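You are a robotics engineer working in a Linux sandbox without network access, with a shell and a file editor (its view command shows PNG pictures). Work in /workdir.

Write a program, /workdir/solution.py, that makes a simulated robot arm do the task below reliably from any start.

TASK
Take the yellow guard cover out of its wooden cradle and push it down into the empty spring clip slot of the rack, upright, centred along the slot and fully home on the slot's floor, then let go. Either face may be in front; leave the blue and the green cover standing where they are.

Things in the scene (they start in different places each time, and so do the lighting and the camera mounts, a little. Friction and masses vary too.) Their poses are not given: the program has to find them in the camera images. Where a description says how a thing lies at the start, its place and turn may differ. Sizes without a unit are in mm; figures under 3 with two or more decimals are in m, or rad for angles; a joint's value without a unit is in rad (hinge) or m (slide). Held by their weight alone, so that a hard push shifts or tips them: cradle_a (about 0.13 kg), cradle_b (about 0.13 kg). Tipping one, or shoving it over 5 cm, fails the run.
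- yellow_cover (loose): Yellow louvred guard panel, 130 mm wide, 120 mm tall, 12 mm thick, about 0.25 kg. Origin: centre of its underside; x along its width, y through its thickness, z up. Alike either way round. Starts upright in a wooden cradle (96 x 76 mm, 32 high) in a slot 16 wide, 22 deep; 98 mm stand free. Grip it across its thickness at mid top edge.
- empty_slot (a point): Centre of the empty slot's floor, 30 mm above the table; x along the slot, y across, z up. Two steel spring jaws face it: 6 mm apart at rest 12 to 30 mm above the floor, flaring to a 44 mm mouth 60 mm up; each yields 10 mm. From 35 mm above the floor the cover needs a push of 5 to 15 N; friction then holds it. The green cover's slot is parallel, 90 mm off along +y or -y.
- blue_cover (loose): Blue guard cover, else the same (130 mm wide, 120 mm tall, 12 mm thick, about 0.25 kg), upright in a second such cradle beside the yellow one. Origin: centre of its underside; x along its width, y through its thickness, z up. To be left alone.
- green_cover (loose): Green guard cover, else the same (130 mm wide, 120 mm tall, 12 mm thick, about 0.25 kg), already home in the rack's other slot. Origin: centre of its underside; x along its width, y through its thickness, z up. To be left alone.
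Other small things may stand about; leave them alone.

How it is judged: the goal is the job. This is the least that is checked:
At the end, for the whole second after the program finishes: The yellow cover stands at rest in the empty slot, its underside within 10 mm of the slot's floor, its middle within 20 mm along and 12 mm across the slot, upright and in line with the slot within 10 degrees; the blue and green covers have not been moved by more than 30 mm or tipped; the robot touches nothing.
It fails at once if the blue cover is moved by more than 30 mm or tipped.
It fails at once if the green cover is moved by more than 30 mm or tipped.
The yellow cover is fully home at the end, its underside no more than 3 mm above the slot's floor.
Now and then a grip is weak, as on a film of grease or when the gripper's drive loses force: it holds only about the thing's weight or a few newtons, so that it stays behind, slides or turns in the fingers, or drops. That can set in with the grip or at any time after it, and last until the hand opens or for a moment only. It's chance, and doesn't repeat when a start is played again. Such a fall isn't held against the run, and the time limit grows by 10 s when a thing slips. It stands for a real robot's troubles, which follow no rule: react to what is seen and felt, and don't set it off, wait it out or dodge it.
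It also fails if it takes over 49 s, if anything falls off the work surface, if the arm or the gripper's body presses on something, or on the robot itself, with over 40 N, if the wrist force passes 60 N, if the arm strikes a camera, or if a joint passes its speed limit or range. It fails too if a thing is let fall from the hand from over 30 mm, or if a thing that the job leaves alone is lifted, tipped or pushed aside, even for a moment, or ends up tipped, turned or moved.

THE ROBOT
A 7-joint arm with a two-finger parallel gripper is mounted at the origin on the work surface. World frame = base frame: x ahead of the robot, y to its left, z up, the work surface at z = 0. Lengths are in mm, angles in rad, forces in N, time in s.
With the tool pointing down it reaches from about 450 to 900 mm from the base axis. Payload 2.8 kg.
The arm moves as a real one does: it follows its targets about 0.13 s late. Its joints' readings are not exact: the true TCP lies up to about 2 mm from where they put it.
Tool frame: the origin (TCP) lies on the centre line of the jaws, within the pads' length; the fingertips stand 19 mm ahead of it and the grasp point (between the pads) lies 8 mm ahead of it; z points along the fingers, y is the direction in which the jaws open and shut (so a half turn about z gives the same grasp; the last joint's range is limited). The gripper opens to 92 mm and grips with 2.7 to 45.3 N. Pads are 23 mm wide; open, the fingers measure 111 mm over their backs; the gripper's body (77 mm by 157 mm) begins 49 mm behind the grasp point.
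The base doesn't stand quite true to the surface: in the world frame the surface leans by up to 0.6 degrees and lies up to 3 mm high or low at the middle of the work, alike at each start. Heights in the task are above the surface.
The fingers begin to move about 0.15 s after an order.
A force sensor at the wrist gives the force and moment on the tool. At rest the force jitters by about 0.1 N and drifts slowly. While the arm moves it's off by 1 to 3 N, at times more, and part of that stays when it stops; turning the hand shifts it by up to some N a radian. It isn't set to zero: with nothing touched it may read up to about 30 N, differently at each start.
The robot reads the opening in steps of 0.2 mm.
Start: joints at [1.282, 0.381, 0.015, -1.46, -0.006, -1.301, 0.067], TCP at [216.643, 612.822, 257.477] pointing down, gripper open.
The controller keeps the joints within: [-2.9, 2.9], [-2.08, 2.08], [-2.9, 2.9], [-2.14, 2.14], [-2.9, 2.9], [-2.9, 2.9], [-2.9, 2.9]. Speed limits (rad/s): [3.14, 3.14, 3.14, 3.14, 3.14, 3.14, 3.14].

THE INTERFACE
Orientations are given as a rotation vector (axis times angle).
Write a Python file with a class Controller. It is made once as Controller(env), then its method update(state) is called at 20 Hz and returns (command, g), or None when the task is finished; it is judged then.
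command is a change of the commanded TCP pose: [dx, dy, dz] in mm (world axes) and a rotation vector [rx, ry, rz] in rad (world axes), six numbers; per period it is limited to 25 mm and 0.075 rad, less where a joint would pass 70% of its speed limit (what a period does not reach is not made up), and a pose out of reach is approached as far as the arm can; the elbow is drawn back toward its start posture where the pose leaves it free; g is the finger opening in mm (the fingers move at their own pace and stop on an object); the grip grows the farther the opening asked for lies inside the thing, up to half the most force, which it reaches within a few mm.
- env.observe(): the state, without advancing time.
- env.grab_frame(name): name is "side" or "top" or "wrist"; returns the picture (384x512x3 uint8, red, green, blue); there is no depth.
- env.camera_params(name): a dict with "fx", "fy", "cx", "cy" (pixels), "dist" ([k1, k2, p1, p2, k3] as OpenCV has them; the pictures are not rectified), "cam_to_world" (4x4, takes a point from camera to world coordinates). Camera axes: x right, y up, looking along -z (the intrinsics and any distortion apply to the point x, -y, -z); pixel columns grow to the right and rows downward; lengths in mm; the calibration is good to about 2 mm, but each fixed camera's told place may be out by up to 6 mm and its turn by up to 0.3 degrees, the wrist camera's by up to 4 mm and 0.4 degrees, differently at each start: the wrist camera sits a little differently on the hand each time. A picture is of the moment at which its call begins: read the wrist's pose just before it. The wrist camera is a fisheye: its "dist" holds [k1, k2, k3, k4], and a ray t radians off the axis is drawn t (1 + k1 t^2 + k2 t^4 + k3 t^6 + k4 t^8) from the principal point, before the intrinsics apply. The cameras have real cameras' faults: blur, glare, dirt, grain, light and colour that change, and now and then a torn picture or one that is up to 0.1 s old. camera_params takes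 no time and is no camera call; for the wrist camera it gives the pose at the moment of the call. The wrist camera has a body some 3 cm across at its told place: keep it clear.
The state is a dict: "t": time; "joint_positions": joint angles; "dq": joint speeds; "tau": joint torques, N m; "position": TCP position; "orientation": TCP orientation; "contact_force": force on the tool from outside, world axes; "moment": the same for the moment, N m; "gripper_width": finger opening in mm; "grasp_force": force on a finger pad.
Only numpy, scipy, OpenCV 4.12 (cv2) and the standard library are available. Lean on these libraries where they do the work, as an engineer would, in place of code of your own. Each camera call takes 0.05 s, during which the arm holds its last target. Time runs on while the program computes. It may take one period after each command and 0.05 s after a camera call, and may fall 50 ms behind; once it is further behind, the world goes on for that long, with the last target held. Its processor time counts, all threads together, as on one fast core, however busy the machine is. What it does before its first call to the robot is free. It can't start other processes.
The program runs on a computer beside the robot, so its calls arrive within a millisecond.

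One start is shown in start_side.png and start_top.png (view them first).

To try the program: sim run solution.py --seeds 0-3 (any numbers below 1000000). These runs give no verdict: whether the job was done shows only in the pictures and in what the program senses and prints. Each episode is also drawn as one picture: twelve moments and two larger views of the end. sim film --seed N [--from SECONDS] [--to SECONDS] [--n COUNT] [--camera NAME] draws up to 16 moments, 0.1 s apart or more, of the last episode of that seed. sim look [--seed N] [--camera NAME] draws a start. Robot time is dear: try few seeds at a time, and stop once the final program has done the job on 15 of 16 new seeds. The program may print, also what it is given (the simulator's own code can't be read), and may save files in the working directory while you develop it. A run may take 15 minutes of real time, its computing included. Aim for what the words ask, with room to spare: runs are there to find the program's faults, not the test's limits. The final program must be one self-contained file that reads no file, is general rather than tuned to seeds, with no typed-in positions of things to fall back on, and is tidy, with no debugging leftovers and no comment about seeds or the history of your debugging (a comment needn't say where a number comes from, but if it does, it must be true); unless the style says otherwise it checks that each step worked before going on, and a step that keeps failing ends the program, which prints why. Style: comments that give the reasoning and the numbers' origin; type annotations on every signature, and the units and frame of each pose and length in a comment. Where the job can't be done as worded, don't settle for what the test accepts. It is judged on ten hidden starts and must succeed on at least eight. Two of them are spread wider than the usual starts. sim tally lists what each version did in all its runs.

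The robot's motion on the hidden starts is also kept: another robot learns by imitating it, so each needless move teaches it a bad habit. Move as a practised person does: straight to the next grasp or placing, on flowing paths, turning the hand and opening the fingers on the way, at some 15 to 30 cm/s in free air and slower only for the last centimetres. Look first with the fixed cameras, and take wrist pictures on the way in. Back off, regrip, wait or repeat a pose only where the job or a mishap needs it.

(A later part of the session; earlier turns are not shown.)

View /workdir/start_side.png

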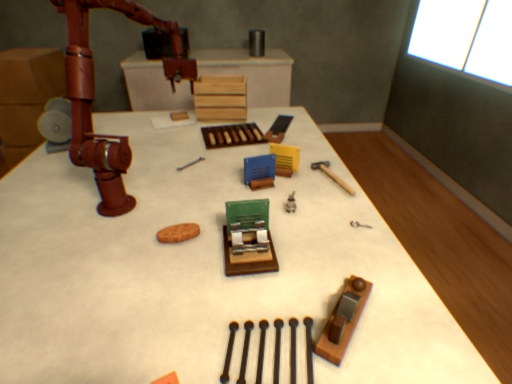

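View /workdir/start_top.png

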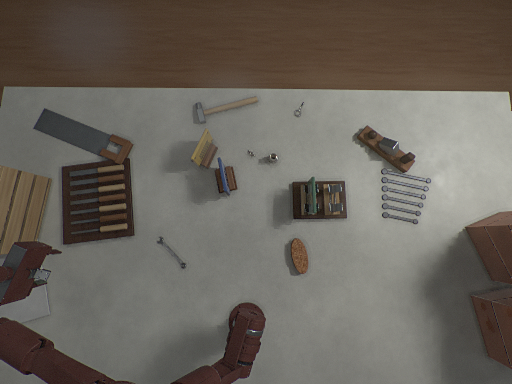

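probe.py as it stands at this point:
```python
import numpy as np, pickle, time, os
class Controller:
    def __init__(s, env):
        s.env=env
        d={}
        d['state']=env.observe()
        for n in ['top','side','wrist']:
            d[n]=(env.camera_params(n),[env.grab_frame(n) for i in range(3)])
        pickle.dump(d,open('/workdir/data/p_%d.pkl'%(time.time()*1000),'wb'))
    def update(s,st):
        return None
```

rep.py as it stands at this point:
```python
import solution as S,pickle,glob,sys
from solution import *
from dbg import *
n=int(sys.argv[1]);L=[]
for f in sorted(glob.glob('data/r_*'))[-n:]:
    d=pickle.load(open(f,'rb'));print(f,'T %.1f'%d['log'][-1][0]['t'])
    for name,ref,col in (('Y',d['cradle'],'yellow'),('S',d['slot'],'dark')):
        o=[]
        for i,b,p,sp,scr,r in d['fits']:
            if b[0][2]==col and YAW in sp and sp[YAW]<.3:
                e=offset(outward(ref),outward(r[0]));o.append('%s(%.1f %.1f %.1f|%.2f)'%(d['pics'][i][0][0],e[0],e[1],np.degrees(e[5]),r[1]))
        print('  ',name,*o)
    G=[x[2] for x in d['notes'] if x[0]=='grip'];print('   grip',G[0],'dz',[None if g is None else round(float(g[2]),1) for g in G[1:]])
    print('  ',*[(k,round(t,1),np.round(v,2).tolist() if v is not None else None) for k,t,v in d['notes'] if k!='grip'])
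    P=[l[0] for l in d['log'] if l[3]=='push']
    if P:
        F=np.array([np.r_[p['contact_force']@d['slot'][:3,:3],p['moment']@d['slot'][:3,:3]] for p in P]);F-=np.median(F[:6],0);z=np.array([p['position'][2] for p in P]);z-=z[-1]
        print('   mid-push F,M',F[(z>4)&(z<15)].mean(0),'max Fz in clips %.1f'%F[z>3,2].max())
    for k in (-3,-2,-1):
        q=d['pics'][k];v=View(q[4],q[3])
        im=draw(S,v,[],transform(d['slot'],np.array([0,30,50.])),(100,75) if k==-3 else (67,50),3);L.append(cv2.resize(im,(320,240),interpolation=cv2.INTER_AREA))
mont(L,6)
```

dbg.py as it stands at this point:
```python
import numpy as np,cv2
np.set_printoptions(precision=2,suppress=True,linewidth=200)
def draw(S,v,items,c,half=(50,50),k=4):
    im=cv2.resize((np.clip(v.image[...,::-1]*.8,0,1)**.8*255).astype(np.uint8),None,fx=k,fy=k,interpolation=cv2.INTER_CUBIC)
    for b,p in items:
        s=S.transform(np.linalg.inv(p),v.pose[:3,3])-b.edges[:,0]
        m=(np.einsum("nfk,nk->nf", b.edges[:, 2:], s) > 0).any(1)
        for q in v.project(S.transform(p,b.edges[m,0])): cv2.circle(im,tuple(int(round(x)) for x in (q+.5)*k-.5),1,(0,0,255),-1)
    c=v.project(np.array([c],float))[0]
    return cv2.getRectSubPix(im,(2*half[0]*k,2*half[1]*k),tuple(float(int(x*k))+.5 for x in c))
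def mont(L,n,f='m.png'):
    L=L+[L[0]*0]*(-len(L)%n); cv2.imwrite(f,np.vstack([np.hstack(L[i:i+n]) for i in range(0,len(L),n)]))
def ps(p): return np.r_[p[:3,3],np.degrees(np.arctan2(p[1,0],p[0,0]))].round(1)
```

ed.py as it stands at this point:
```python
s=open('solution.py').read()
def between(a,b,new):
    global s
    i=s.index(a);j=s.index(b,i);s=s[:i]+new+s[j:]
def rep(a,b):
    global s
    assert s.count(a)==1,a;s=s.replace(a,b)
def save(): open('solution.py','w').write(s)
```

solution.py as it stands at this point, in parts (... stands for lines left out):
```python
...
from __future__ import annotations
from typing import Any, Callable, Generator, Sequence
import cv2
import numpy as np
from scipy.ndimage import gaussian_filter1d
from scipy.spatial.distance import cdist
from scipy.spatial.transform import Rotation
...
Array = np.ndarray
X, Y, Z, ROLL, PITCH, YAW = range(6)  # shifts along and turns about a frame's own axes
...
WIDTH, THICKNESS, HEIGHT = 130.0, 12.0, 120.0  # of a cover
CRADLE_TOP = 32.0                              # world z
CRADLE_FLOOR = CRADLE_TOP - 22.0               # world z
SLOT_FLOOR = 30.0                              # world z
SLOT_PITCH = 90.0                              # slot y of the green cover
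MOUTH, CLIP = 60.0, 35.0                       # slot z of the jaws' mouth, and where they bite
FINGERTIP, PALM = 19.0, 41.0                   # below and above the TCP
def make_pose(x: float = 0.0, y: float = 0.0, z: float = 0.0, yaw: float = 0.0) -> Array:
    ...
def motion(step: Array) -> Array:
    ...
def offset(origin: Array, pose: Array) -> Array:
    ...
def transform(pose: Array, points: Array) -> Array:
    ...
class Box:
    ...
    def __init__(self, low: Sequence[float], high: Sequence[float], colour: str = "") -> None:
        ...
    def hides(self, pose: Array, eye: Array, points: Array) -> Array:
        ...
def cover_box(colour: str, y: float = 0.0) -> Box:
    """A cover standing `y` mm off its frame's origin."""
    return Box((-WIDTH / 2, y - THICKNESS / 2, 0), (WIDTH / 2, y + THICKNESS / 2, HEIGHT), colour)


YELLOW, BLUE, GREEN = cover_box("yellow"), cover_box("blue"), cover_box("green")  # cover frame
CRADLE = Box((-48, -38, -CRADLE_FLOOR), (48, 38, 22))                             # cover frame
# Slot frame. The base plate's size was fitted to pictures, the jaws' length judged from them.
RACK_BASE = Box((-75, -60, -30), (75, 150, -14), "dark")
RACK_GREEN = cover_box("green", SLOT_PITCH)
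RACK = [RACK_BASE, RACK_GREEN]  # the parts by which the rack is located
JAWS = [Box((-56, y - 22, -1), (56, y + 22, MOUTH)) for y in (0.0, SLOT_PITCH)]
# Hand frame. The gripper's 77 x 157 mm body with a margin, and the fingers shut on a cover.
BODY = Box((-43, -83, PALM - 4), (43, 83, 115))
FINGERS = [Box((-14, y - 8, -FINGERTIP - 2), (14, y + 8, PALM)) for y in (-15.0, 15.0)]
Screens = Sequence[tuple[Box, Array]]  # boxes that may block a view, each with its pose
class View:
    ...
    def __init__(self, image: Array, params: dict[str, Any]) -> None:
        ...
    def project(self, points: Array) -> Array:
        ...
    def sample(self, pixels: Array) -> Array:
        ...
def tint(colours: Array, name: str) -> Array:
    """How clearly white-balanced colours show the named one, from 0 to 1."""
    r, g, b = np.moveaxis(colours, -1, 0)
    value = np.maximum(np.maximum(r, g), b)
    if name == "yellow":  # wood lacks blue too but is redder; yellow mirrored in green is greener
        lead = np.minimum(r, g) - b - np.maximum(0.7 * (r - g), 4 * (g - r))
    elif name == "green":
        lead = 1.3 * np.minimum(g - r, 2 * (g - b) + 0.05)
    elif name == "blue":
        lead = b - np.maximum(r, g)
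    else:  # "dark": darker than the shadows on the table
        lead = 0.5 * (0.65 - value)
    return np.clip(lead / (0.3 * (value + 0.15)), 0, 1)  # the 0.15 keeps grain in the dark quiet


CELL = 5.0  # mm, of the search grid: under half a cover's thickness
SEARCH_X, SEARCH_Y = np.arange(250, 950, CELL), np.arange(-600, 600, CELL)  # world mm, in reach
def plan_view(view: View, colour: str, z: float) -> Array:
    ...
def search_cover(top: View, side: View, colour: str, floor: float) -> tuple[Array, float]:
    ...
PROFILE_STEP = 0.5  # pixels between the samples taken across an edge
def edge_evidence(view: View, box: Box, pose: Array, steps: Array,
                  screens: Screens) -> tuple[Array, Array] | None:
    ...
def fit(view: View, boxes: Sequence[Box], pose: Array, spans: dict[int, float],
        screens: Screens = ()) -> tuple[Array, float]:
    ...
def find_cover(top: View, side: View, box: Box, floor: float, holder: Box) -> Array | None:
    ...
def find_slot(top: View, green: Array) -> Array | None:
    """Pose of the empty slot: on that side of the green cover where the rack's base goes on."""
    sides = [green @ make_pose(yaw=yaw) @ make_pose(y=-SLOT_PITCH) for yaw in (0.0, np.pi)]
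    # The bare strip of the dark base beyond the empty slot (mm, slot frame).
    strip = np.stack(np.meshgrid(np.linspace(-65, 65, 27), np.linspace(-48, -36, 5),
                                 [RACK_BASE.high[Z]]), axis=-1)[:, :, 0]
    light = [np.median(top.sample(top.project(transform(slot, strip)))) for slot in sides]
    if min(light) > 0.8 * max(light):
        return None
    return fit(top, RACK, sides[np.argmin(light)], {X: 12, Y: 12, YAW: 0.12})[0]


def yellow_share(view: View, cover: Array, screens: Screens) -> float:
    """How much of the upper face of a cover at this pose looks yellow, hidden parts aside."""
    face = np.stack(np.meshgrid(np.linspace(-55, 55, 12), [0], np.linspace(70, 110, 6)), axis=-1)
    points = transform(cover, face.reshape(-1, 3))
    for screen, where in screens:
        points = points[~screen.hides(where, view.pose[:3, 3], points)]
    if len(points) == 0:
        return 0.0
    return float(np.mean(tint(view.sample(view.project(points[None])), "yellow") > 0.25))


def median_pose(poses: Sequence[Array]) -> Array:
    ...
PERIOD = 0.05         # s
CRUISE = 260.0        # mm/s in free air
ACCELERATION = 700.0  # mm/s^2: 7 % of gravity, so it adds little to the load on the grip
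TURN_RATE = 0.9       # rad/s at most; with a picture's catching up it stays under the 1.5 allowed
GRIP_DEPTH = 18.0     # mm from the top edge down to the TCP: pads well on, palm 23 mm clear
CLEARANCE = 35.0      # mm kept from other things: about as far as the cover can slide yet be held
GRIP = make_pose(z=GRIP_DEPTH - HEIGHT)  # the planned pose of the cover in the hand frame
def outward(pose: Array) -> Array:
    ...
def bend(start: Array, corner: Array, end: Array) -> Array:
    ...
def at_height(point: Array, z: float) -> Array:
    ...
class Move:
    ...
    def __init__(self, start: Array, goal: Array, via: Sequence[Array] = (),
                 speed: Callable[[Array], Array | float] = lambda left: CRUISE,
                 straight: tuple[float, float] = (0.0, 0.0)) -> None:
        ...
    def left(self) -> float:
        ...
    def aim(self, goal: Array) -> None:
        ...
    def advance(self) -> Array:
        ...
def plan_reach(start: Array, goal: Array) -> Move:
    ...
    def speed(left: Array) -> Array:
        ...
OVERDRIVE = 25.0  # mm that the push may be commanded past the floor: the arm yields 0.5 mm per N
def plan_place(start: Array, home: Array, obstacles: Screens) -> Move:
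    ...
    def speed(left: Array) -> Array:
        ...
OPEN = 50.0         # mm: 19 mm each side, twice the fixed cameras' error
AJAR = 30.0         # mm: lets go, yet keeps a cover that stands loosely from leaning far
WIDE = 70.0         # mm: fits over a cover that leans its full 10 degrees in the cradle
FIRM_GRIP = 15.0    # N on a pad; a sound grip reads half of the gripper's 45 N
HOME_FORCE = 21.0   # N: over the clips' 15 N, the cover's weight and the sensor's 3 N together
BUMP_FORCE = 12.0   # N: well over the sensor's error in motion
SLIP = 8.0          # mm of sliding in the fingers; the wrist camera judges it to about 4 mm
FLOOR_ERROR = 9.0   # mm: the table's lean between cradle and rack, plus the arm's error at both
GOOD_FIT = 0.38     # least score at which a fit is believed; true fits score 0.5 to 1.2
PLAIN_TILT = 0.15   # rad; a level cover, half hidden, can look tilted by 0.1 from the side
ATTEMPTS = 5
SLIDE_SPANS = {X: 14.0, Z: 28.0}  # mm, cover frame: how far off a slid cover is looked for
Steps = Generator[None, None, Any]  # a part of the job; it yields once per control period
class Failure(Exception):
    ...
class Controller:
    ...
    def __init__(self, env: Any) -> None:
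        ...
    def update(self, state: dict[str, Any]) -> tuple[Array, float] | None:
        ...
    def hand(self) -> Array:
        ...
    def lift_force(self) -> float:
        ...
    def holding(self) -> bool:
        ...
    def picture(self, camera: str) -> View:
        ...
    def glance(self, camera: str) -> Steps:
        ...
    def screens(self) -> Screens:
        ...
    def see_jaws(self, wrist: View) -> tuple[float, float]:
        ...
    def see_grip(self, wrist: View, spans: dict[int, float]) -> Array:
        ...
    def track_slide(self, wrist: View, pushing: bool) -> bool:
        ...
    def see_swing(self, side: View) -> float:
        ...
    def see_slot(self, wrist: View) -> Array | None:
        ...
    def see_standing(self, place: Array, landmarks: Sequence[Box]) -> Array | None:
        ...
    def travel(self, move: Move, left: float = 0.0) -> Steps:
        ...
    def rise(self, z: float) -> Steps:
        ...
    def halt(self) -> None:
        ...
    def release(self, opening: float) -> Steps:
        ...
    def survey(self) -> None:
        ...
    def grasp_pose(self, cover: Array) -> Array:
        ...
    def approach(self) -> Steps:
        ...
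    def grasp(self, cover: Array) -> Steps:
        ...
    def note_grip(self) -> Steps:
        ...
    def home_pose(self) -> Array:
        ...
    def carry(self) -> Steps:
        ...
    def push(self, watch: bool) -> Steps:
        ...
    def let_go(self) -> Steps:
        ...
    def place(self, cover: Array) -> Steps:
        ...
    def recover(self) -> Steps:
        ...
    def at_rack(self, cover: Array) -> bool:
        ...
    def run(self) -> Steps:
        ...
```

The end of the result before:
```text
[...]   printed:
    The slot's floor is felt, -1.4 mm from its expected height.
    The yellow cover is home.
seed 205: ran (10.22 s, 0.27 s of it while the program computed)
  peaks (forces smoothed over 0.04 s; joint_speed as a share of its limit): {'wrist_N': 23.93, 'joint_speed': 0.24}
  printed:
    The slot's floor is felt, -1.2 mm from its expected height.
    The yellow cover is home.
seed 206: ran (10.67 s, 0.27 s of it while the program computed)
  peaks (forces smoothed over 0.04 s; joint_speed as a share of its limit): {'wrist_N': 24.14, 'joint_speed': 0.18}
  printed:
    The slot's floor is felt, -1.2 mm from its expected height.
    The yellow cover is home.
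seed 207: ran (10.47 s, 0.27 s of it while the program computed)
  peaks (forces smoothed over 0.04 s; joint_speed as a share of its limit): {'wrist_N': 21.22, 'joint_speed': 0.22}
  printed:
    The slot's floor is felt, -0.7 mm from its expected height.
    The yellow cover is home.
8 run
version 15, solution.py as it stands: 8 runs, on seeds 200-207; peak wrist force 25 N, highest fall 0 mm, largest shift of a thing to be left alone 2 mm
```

```bash
cd /workdir; sim run solution.py --seeds 208-215 | grep -v drawn; sim tally | tail -1; python3 -c "
import cv2,glob,dbg
L=[]
for s in range(200,216):
    im=cv2.imread(glob.glob('pics/film_*_%d.png'%s)[-1]);c=cv2.resize(im[830:960,190:410],None,fx=2.2,fy=2.2,interpolation=cv2.INTER_CUBIC);cv2.putText(c,str(s),(5,20),0,.7,(0,0,255),2);L.append(c)
dbg.mont(L,4)
dbg.mont([cv2.imread(glob.glob('pics/film_*_%d.png'%s)[-1])[780:980,740:1100] for s in range(200,216)],4,'m2.png')"
```

View /workdir/m.png

View /workdir/m2.png

```text
seed 208: ran (10.61 s, 0.21 s of it while the program computed)
  peaks (forces smoothed over 0.04 s; joint_speed as a share of its limit): {'wrist_N': 21.4, 'joint_speed': 0.18}
  printed:
    The cover has slid in the fingers.
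    The cover has slid in the fingers.
    The slot's floor is felt, -1.4 mm from its expected height.
    The yellow cover is home.
seed 209: ran (10.12 s, 0.22 s of it while the program computed)
  peaks (forces smoothed over 0.04 s; joint_speed as a share of its limit): {'wrist_N': 21.82, 'joint_speed': 0.17}
  printed:
    The slot's floor is felt, -1.2 mm from its expected height.
    The yellow cover is home.
seed 210: ran (11.12 s, 0.28 s of it while the program computed)
  peaks (forces smoothed over 0.04 s; joint_speed as a share of its limit): {'wrist_N': 20.71, 'joint_speed': 0.18}
  printed:
    The slot's floor is felt, -1.9 mm from its expected height.
    The yellow cover is home.
seed 211: ran (9.72 s, 0.27 s of it while the program computed)
  peaks (forces smoothed over 0.04 s; joint_speed as a share of its limit): {'wrist_N': 26.72, 'joint_speed': 0.21}
  printed:
    The slot's floor is felt, -0.9 mm from its expected height.
    The yellow cover is home.
seed 212: ran (10.65 s, 0.15 s of it while the program computed)
  peaks (forces smoothed over 0.04 s; joint_speed as a share of its limit): {'wrist_N': 23.31, 'joint_speed': 0.19}
  printed:
    The slot's floor is felt, -1.5 mm from its expected height.
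    The yellow cover is home.
seed 213: ran (10.1 s, 0.3 s of it while the program computed)
  peaks (forces smoothed over 0.04 s; joint_speed as a share of its limit): {'wrist_N': 24.94, 'joint_speed': 0.19}
  printed:
    The slot's floor is felt, -1.7 mm from its expected height.
    The yellow cover is home.
seed 214: ran (3.11 s, 1.31 s of it while the program computed)
  peaks (forces smoothed over 0.04 s; joint_speed as a share of its limit): {'wrist_N': 0.01, 'joint_speed': 0.0}
  printed:
    Stopped: the fixed cameras do not show the three covers and the rack.
seed 215: ran (10.07 s, 0.28 s of it while the program computed)
  peaks (forces smoothed over 0.04 s; joint_speed as a share of its limit): {'wrist_N': 22.35, 'joint_speed': 0.37}
  printed:
    The slot's floor is felt, -2.4 mm from its expected height.
    The yellow cover is home.
8 run
version 15, solution.py as it stands: 16 runs, on seeds 200-215; peak wrist force 27 N, highest fall 0 mm, largest shift of a thing to be left alone 2 mm
Traceback (most recent call last):
  File "<string>", line 5, in <module>
    im=cv2.imread(glob.glob('pics/film_*_%d.png'%s)[-1]);c=cv2.resize(im[830:960,190:410],None,fx=2.2,fy=2.2,interpolation=cv2.INTER_CUBIC);cv2.putText(c,str(s),(5,20),0,.7,(0,0,255),2);L.append(c)
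                  ~~~~~~~~~~~~~~~~~~~~~~~~~~~~~~~~~^^^^
IndexError: list index out of range
```

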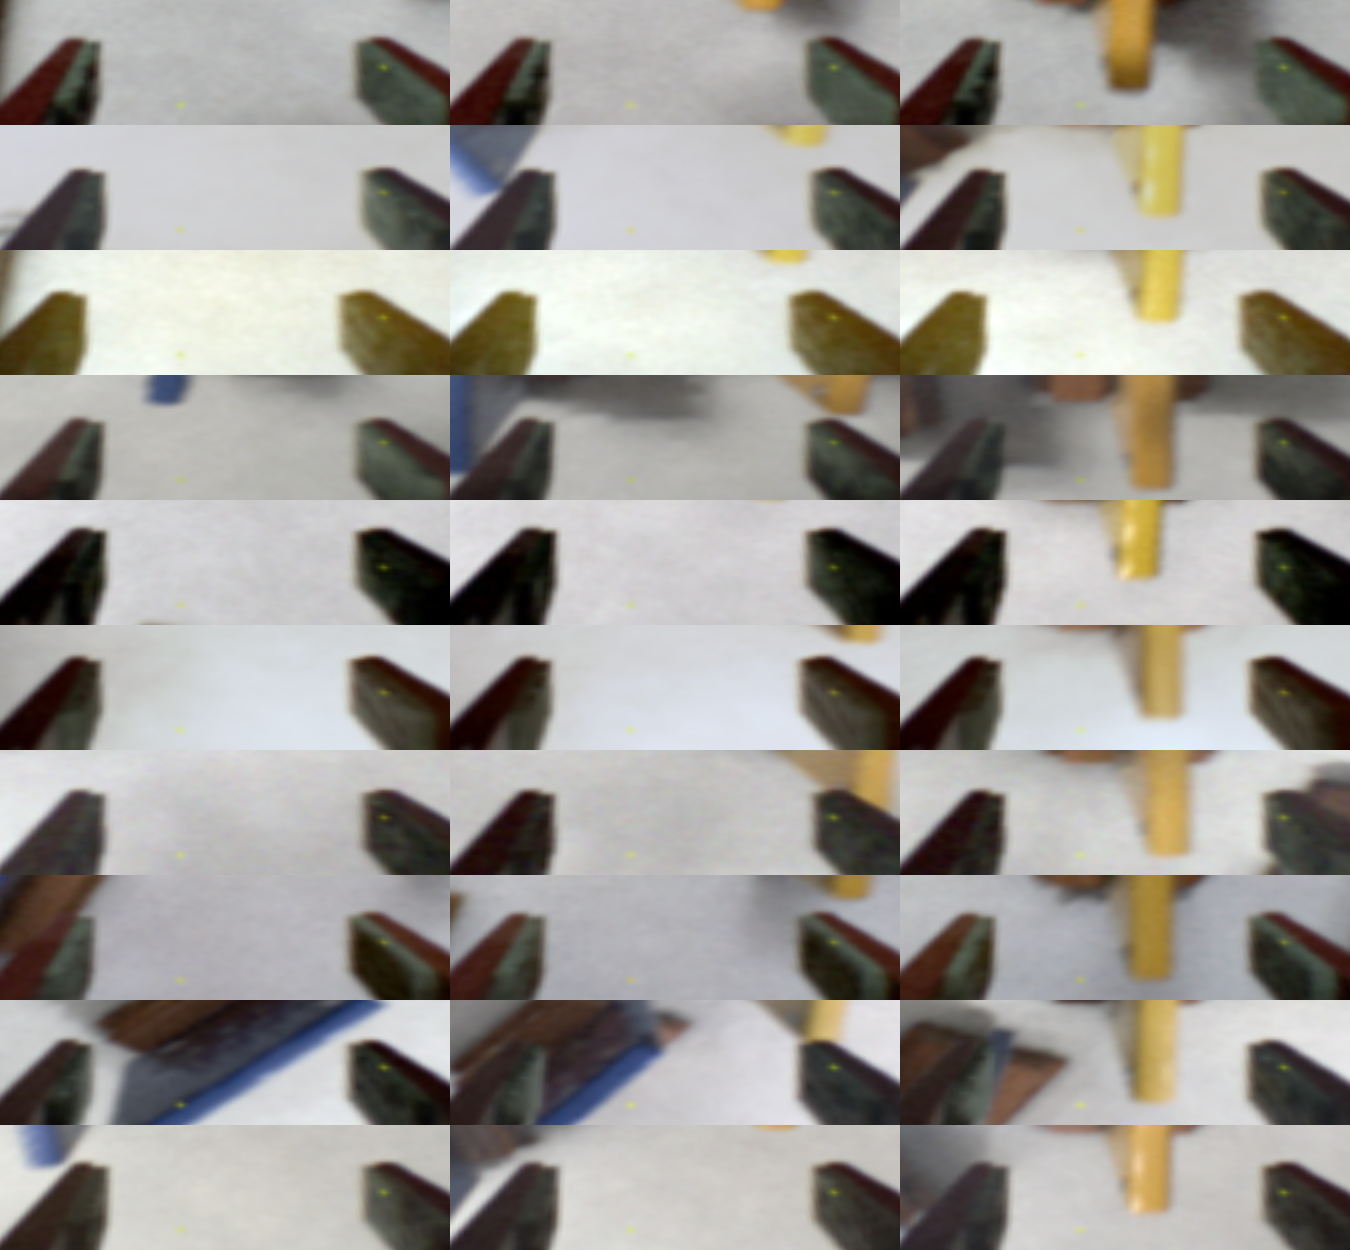

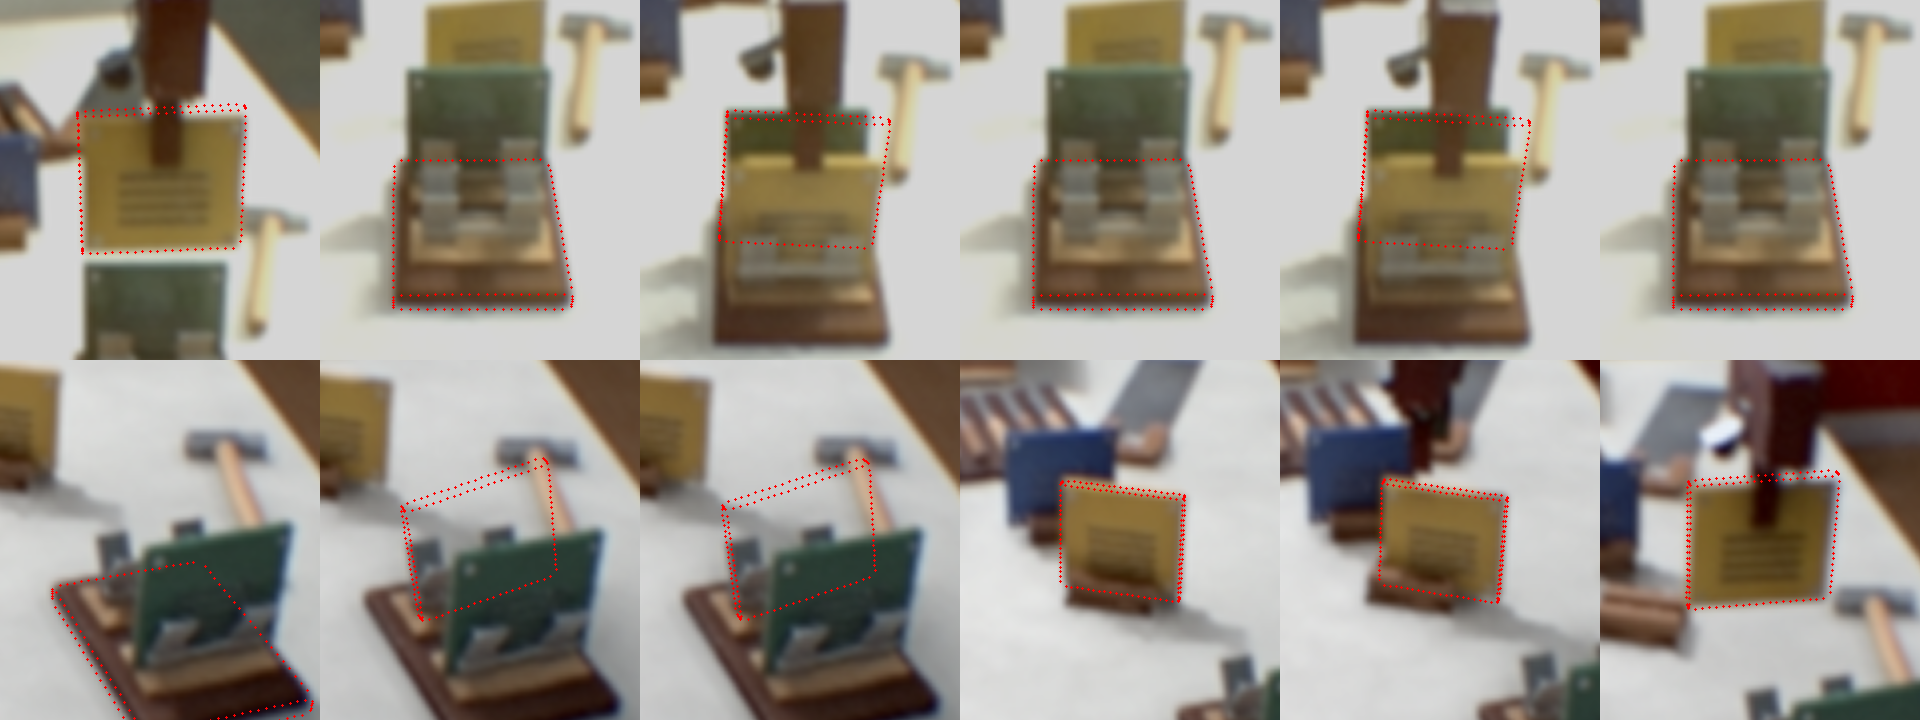

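```bash
cd /workdir; ls pics | grep _2[01][0-9] | tr '\n' ' '; a=$(sim look --seed 214 --camera top | cut -d' ' -f2); b=$(sim look --seed 214 --camera side| cut -d' ' -f2); echo $a $b; python3 -c "
import cv2,glob,dbg,numpy as np
L=[]
for s in range(200,216):
    g=glob.glob('pics/film_*_%d.png'%s)
    if not g: continue
    im=cv2.imread(g[-1]);c=cv2.resize(im[830:960,190:410],None,fx=2.2,fy=2.2,interpolation=cv2.INTER_CUBIC);cv2.putText(c,str(s),(5,20),0,.7,(0,0,255),2);L.append(c)
dbg.mont(L,4)
cv2.imwrite('m2.png',cv2.resize(np.hstack([cv2.imread('$a')[60:300,120:400],cv2.imread('$b')[90:330,140:420]]),None,fx=3,fy=3,interpolation=cv2.INTER_CUBIC))"
```

View /workdir/m.png

View /workdir/m2.png

```text
film_45_200.png film_45_201.png film_45_202.png film_45_203.png film_45_204.png film_45_205.png film_45_206.png film_45_207.png film_53_208.png film_53_209.png film_53_210.png film_53_211.png film_53_212.png film_53_213.png film_53_215.png /workdir/pics/look_11.png /workdir/pics/look_12.png
```

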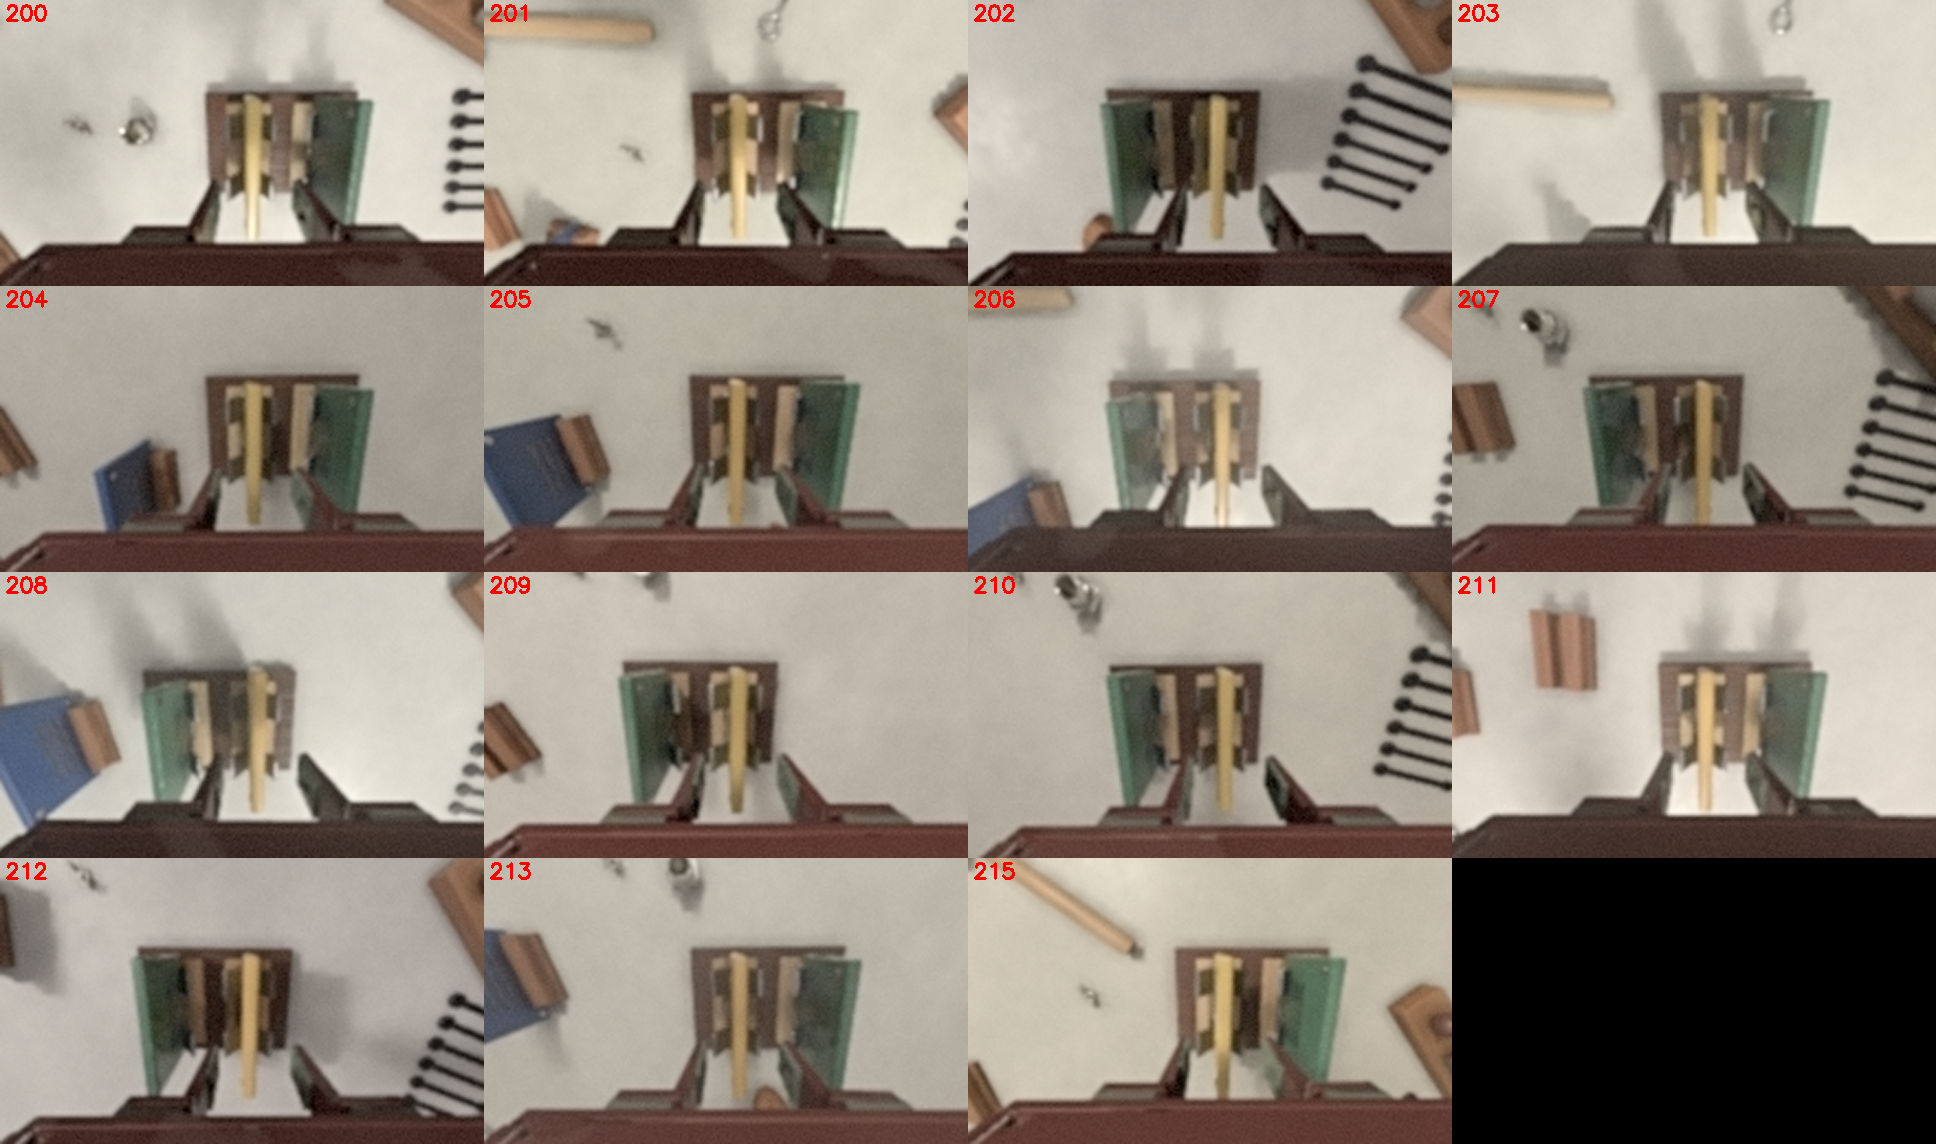

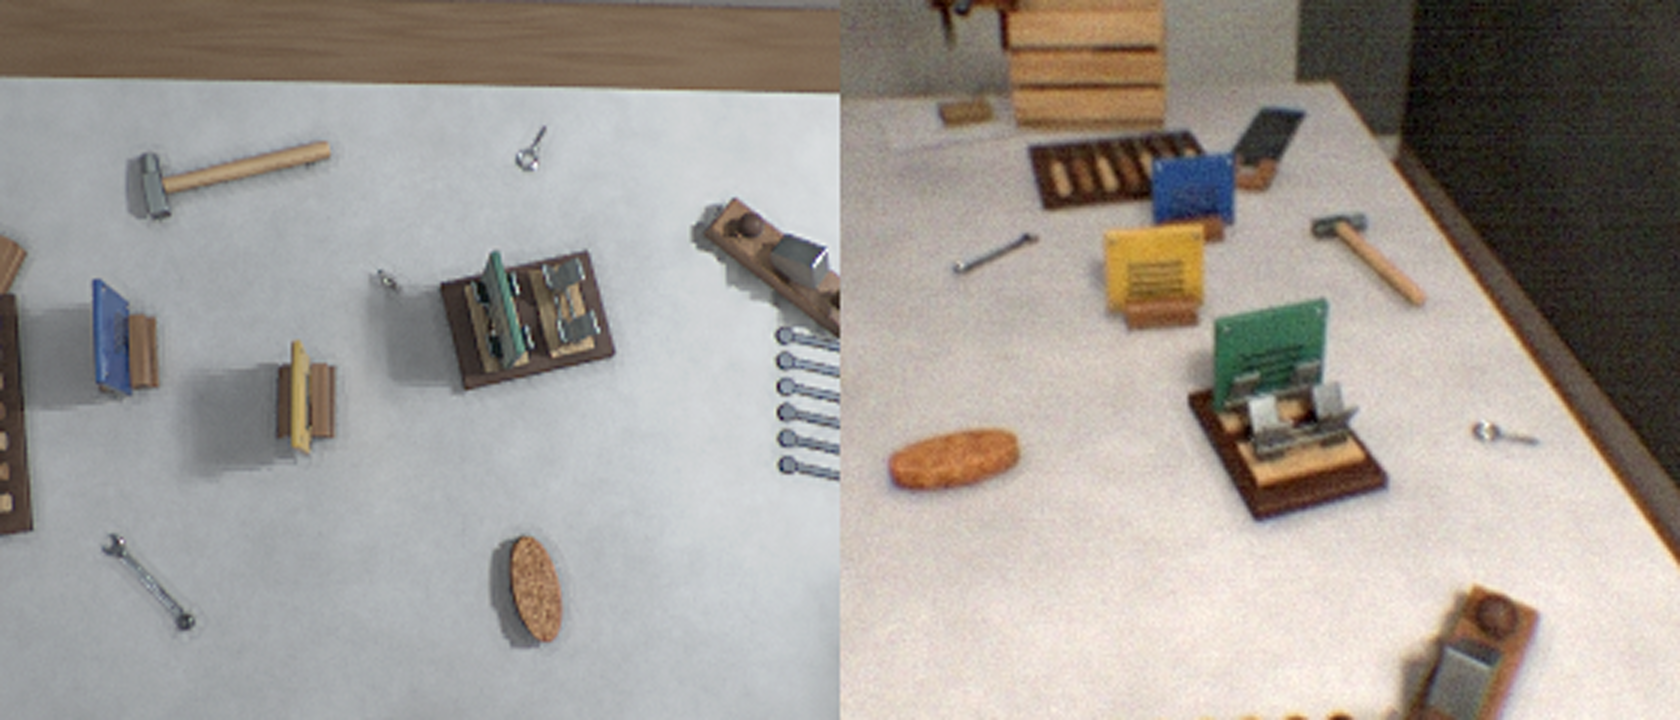

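```bash
cd /workdir; cat solution.py wrap.txt > dev.py; sim run probe.py --seeds 214 | tail -1; sim run dev.py --seeds 208 | grep -v drawn; python3 rep.py 1; cat > t8.py <<'E'
import solution as S,pickle,glob
from solution import *
from dbg import *
V=[]
for f in sorted(glob.glob('data/p_*')):
    d=pickle.load(open(f,'rb'));V.append([View(d[n][1][0],d[n][0]) for n in ('top','side')])
d=pickle.load(open(sorted(glob.glob('data/r_*'))[-1],'rb'));V.append([View(q[4],q[3]) for q in d['pics'][:2]])
for top,side in V:
    g=find_cover(top,side,GREEN,30,JAWS[0]);sides=[g@make_pose(yaw=y)@make_pose(y=-90) for y in (0,np.pi)]
    strip=np.stack(np.meshgrid(np.linspace(-65,65,27),np.linspace(-48,-36,5),[-14]),-1)[:,:,0]
    area=np.stack(np.meshgrid(np.linspace(-65,65,27),np.linspace(-50,15,14),[-14]),-1)[:,:,0]
    C=[top.sample(top.project(transform(s,area))).mean((0,1)) for s in sides]
    print('light',np.array([np.median(top.sample(top.project(transform(s,strip)))) for s in sides]),'warm',np.array([(c[0]-c[2])/(c[0]+c[2]) for c in C]),'fit',np.array([fit(top,[RACK_BASE],s,{X:12,Y:12,YAW:.12},[(RACK_GREEN,s)])[1] for s in sides]))
L=[]
for i,b,p,sp,scr,r in d['fits']:
    q=d['pics'][i]
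    if q[0]=='wrist' or b[0][2]=='dark': L.append(draw(S,View(q[4],q[3]),[(Box(*x),r[0]) for x in b],transform(r[0],np.array([0,20*(len(b)-1),60])),(75,60),3))
mont(L,4)
E
python3 t8.py
```

View /workdir/m.png

```text
1 run
seed 208: ran (11.01 s, 0.36 s of it while the program computed)
  peaks (forces smoothed over 0.04 s; joint_speed as a share of its limit): {'wrist_N': 22.6, 'joint_speed': 0.19}
  printed:
    The slot's floor is felt, -1.3 mm from its expected height.
    The yellow cover is home.
    slot [ 563.2 -190.9   30.     2.3] cradle [620.6 211.6  10.   -6.6]
1 run
data/r_1799219181_563_211.pkl T 9.5
   Y t(-3.7 -0.5 0.7|0.51) w(0.7 -1.4 -0.0|0.68) w(-0.0 0.0 -0.6|0.54) w(-1.9 0.9 0.2|1.04)
   S t(-8.2 0.5 -1.1|0.83) w(0.1 1.6 -2.6|0.94) w(6.0 -0.3 -0.0|0.75) w(-4.3 -1.3 1.3|0.76)
   grip [-3.17  0.   -0.  ] dz [-0.0, 0.0, -0.0, 0.0, 0.0, -0.0, 1.8]
   ('swing', 6.2, -0.01) ('push', 8.5, [1.0, -1.32]) ('stand', 9.5, [3.57, 0.0, 1.5, 0.0, 0.0, -0.0])
   mid-push F,M [ 0.38 -1.38  1.32 -0.29  0.01  0.15] max Fz in clips 9.7
light [0.34 0.92] warm [ 0.1  -0.01] fit [0.97 0.54]
light [0.35 0.65] warm [ 0.08 -0.02] fit [1.09 0.59]
light [0.38 0.76] warm [ 0.1 -0. ] fit [1.09 0.66]
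light [0.84 0.32] warm [-0.    0.13] fit [0.59 1.08]
light [0.41 0.87] warm [ 0.14 -0.01] fit [0.94 0.5 ]
light [0.29 0.97] warm [ 0.11 -0.  ] fit [1.1  0.55]
light [0.97 0.35] warm [-0.    0.13] fit [0.58 1.22]
light [0.32 1.02] warm [ 0.13 -0.  ] fit [1.02 0.62]
light [0.96 0.31] warm [-0.    0.14] fit [0.64 1.21]
light [0.72 0.35] warm [0.01 0.12] fit [0.61 1.06]
light [0.53 0.64] warm [ 0.09 -0.  ] fit [1.14 0.74]
light [0.45 0.57] warm [0.15 0.02] fit [1.07 0.61]
```

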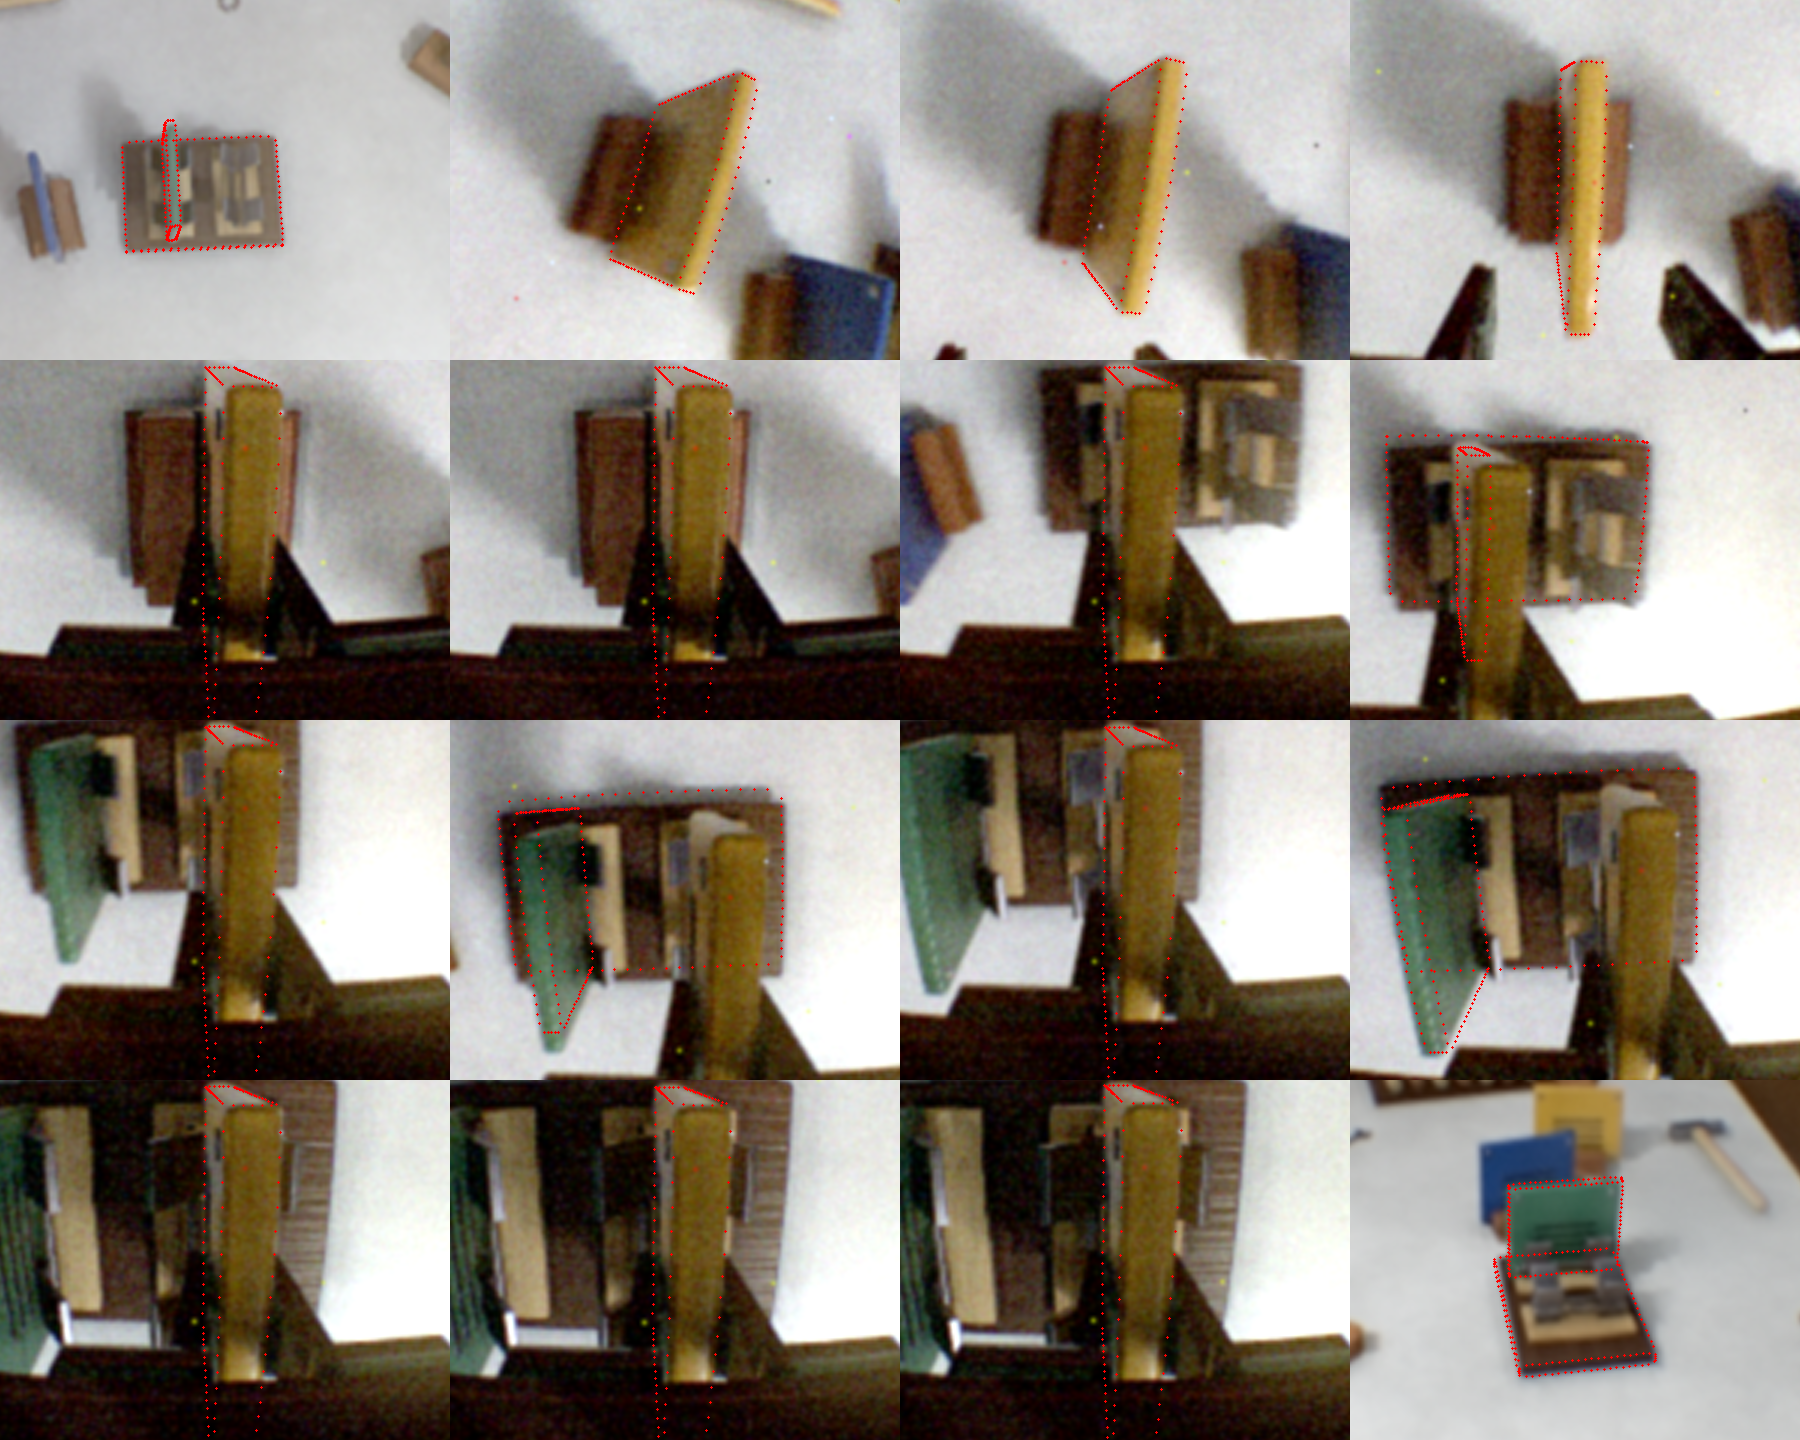

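```bash
cd /workdir; cat > t9.py <<'E'
import solution as S,pickle,glob
from solution import *
from dbg import *
T=S.tint
def mk(f):
    def t(c,n):
        if n!='dark': return T(c,n)
        r,g,b=np.moveaxis(c,-1,0);v=c.max(-1);return np.clip(f(r,g,b,v),0,1)
    return t
opts={'old':T,'lin':mk(lambda r,g,b,v:1-v),'warm':mk(lambda r,g,b,v:(r-b)/(.3*(v+.15))),'mix':mk(lambda r,g,b,v:((r-b)*.7+.1*(.6-v))/(.3*(v+.15))),'dk':mk(lambda r,g,b,v:(.17*(.8-v))/(.3*(v+.15))),'mix2':mk(lambda r,g,b,v:((r-b)+.2*(.5-v))/(.3*(v+.15)))}
D=[pickle.load(open(f,'rb')) for f in sorted(glob.glob('data/r_*'))]
for k,t in opts.items():
    S.tint=t;A=[];sc=[]
    for d in D:
        P=[]
        for i,b,p,sp,scr,r in d['fits']:
            q=d['pics'][i]
            if q[0]=='wrist' and b[0][2]=='dark':
                n=fit(View(q[4],q[3]),[Box(*x) for x in b],p,sp,[(Box(l,h),w) for l,h,w in scr]);P.append(offset(outward(d['slot']),outward(n[0]))[[0,1,5]]*[1,1,57.3]);sc.append(n[1])
        P=np.array(P[:3]);A.append(abs(P-np.median(P,0)))
    print(k,np.mean(A,0).ravel(),'score',np.sort(sc)[3].round(2),'208:',P.ravel())
E
python3 t9.py
```

```text
old [1.65 2.42 0.82 0.82 0.47 0.12 0.59 0.37 0.35] score 0.7 208: [ 0.07  1.65 -2.56  5.96 -0.27 -0.   -4.32 -1.33  1.27]
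lin [2.2  2.55 0.41 0.1  0.56 0.23 0.64 0.11 0.32] score 0.62 208: [-3.63 -1.88 -0.49 -4.12 -1.21  0.76 -3.24 -1.84  1.96]
warm [1.34 2.35 0.49 0.13 0.3  0.08 0.46 0.27 0.2 ] score 0.6 208: [-3.63 -1.88 -0.49 -4.12 -1.21  0.76 -4.58 -1.2   0.91]
mix [1.34 2.28 0.61 0.19 0.39 0.24 0.49 0.31 0.2 ] score 0.62 208: [-3.62 -0.55 -0.49 -4.12 -1.21  0.76 -4.58 -1.2   0.82]
dk [1.09 1.73 0.48 0.47 0.37 0.39 0.31 0.28 0.25] score 0.66 208: [-3.62 -0.55 -0.49 -4.12 -1.21  0.76 -3.3  -1.61  1.84]
mix2 [1.17 1.35 0.29 0.29 0.48 0.14 0.45 0.34 0.49] score 0.62 208: [-1.63 -0.31 -0.12 -3.79 -0.87  0.48 -2.63 -1.59  1.84]
```

```bash
cd /workdir; python3 - <<'E'
from ed import *
rep('''    else:  # "dark": darker than the shadows on the table
        lead = 0.5 * (0.65 - value)''','''    else:  # "brown": a shadow on the table can be as dark as the wood, but it is grey
        lead = r - b''')
rep('-14), "dark")','-14), "brown")')
between('    # The bare strip','def yellow_share','''    spans = {X: 12, Y: 12, YAW: 0.12}
    scores = [fit(top, [RACK_BASE], slot, spans, [(RACK_GREEN, slot)])[1] for slot in sides]
    if min(scores) >= 0.9 * max(scores):  # the wrong side matches only about half of the outline
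        return None
    return fit(top, RACK, sides[np.argmax(scores)], spans)[0]


''')
save()
E
python3 -m pyflakes solution.py; awk 'length>100' solution.py; python3 t8.py; cat > t10.py <<'E'
import pickle,glob
from solution import *
from dbg import *
for f in sorted(glob.glob('data/r_*'))[4:]:
    d=pickle.load(open(f,'rb'));o={}
    for i,b,p,sp,scr,r in d['fits']:
        q=d['pics'][i]
        if b[0][2]=='dark' and q[0]!='wrist':
            n=fit(View(q[4],q[3]),[Box(*x) for x in b],p,sp,[(Box(l,h),w) for l,h,w in scr]);o[q[0]]=offset(r[0],n[0])[:3]
    print(o)
E
python3 t10.py
```

```text
light [0.34 0.92] warm [ 0.1  -0.01] fit [0.94 0.47]
light [0.35 0.65] warm [ 0.08 -0.02] fit [0.9  0.39]
light [0.38 0.76] warm [ 0.1 -0. ] fit [1.23 0.62]
light [0.84 0.32] warm [-0.    0.13] fit [0.5  1.01]
light [0.41 0.87] warm [ 0.14 -0.01] fit [1.01 0.49]
light [0.29 0.97] warm [ 0.11 -0.  ] fit [0.98 0.41]
light [0.97 0.35] warm [-0.    0.13] fit [0.51 1.16]
light [0.32 1.02] warm [ 0.13 -0.  ] fit [1.05 0.55]
light [0.96 0.31] warm [-0.    0.14] fit [0.59 1.27]
light [0.72 0.35] warm [0.01 0.12] fit [0.51 0.97]
light [0.53 0.64] warm [ 0.09 -0.  ] fit [1.13 0.54]
light [0.45 0.57] warm [0.15 0.02] fit [1.17 0.6 ]
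{'top': array([0., 0., 0.]), 'side': array([1.07, 0.  , 2.57])}
{'top': array([-1.71,  0.  ,  0.  ]), 'side': array([-1.07, -0.  ,  1.5 ])}
{'top': array([ 0.71, -0.01,  0.  ]), 'side': array([1.07, 0.  , 0.  ])}
{'top': array([0.03, 1.71, 0.  ]), 'side': array([-0.  , -0.  , -1.07])}
{'top': array([-0.99, -1.45,  0.  ]), 'side': array([ 4.07,  0.  , -0.7 ])}
{'top': array([-1.71,  0.  ,  0.  ]), 'side': array([-1.07,  0.  ,  1.5 ])}
{'top': array([0., 0., 0.]), 'side': array([-0.43,  0.  , -3.64])}
{'top': array([ 1.71, -0.03,  0.  ]), 'side': array([0. , 0. , 1.5])}
{'top': array([-0.01,  0.71,  0.  ])}
{'top': array([-0.,  0.,  0.]), 'side': array([ 0.38, -0.  , -1.82])}
{'top': array([0., 0., 0.]), 'side': array([-0.43,  0.  , -3.64])}
{'top': array([ 1.71, -0.03,  0.  ]), 'side': array([-0.  ,  0.  ,  0.38])}
{'top': array([-0.01,  0.71,  0.  ]), 'side': array([1.5, 0. , 1.5])}
{'top': array([-1.71,  0.  ,  0.  ]), 'side': array([-2.57,  0.  ,  2.57])}
{'top': array([-1.71,  0.  ,  0.  ]), 'side': array([0., 0., 0.])}
```

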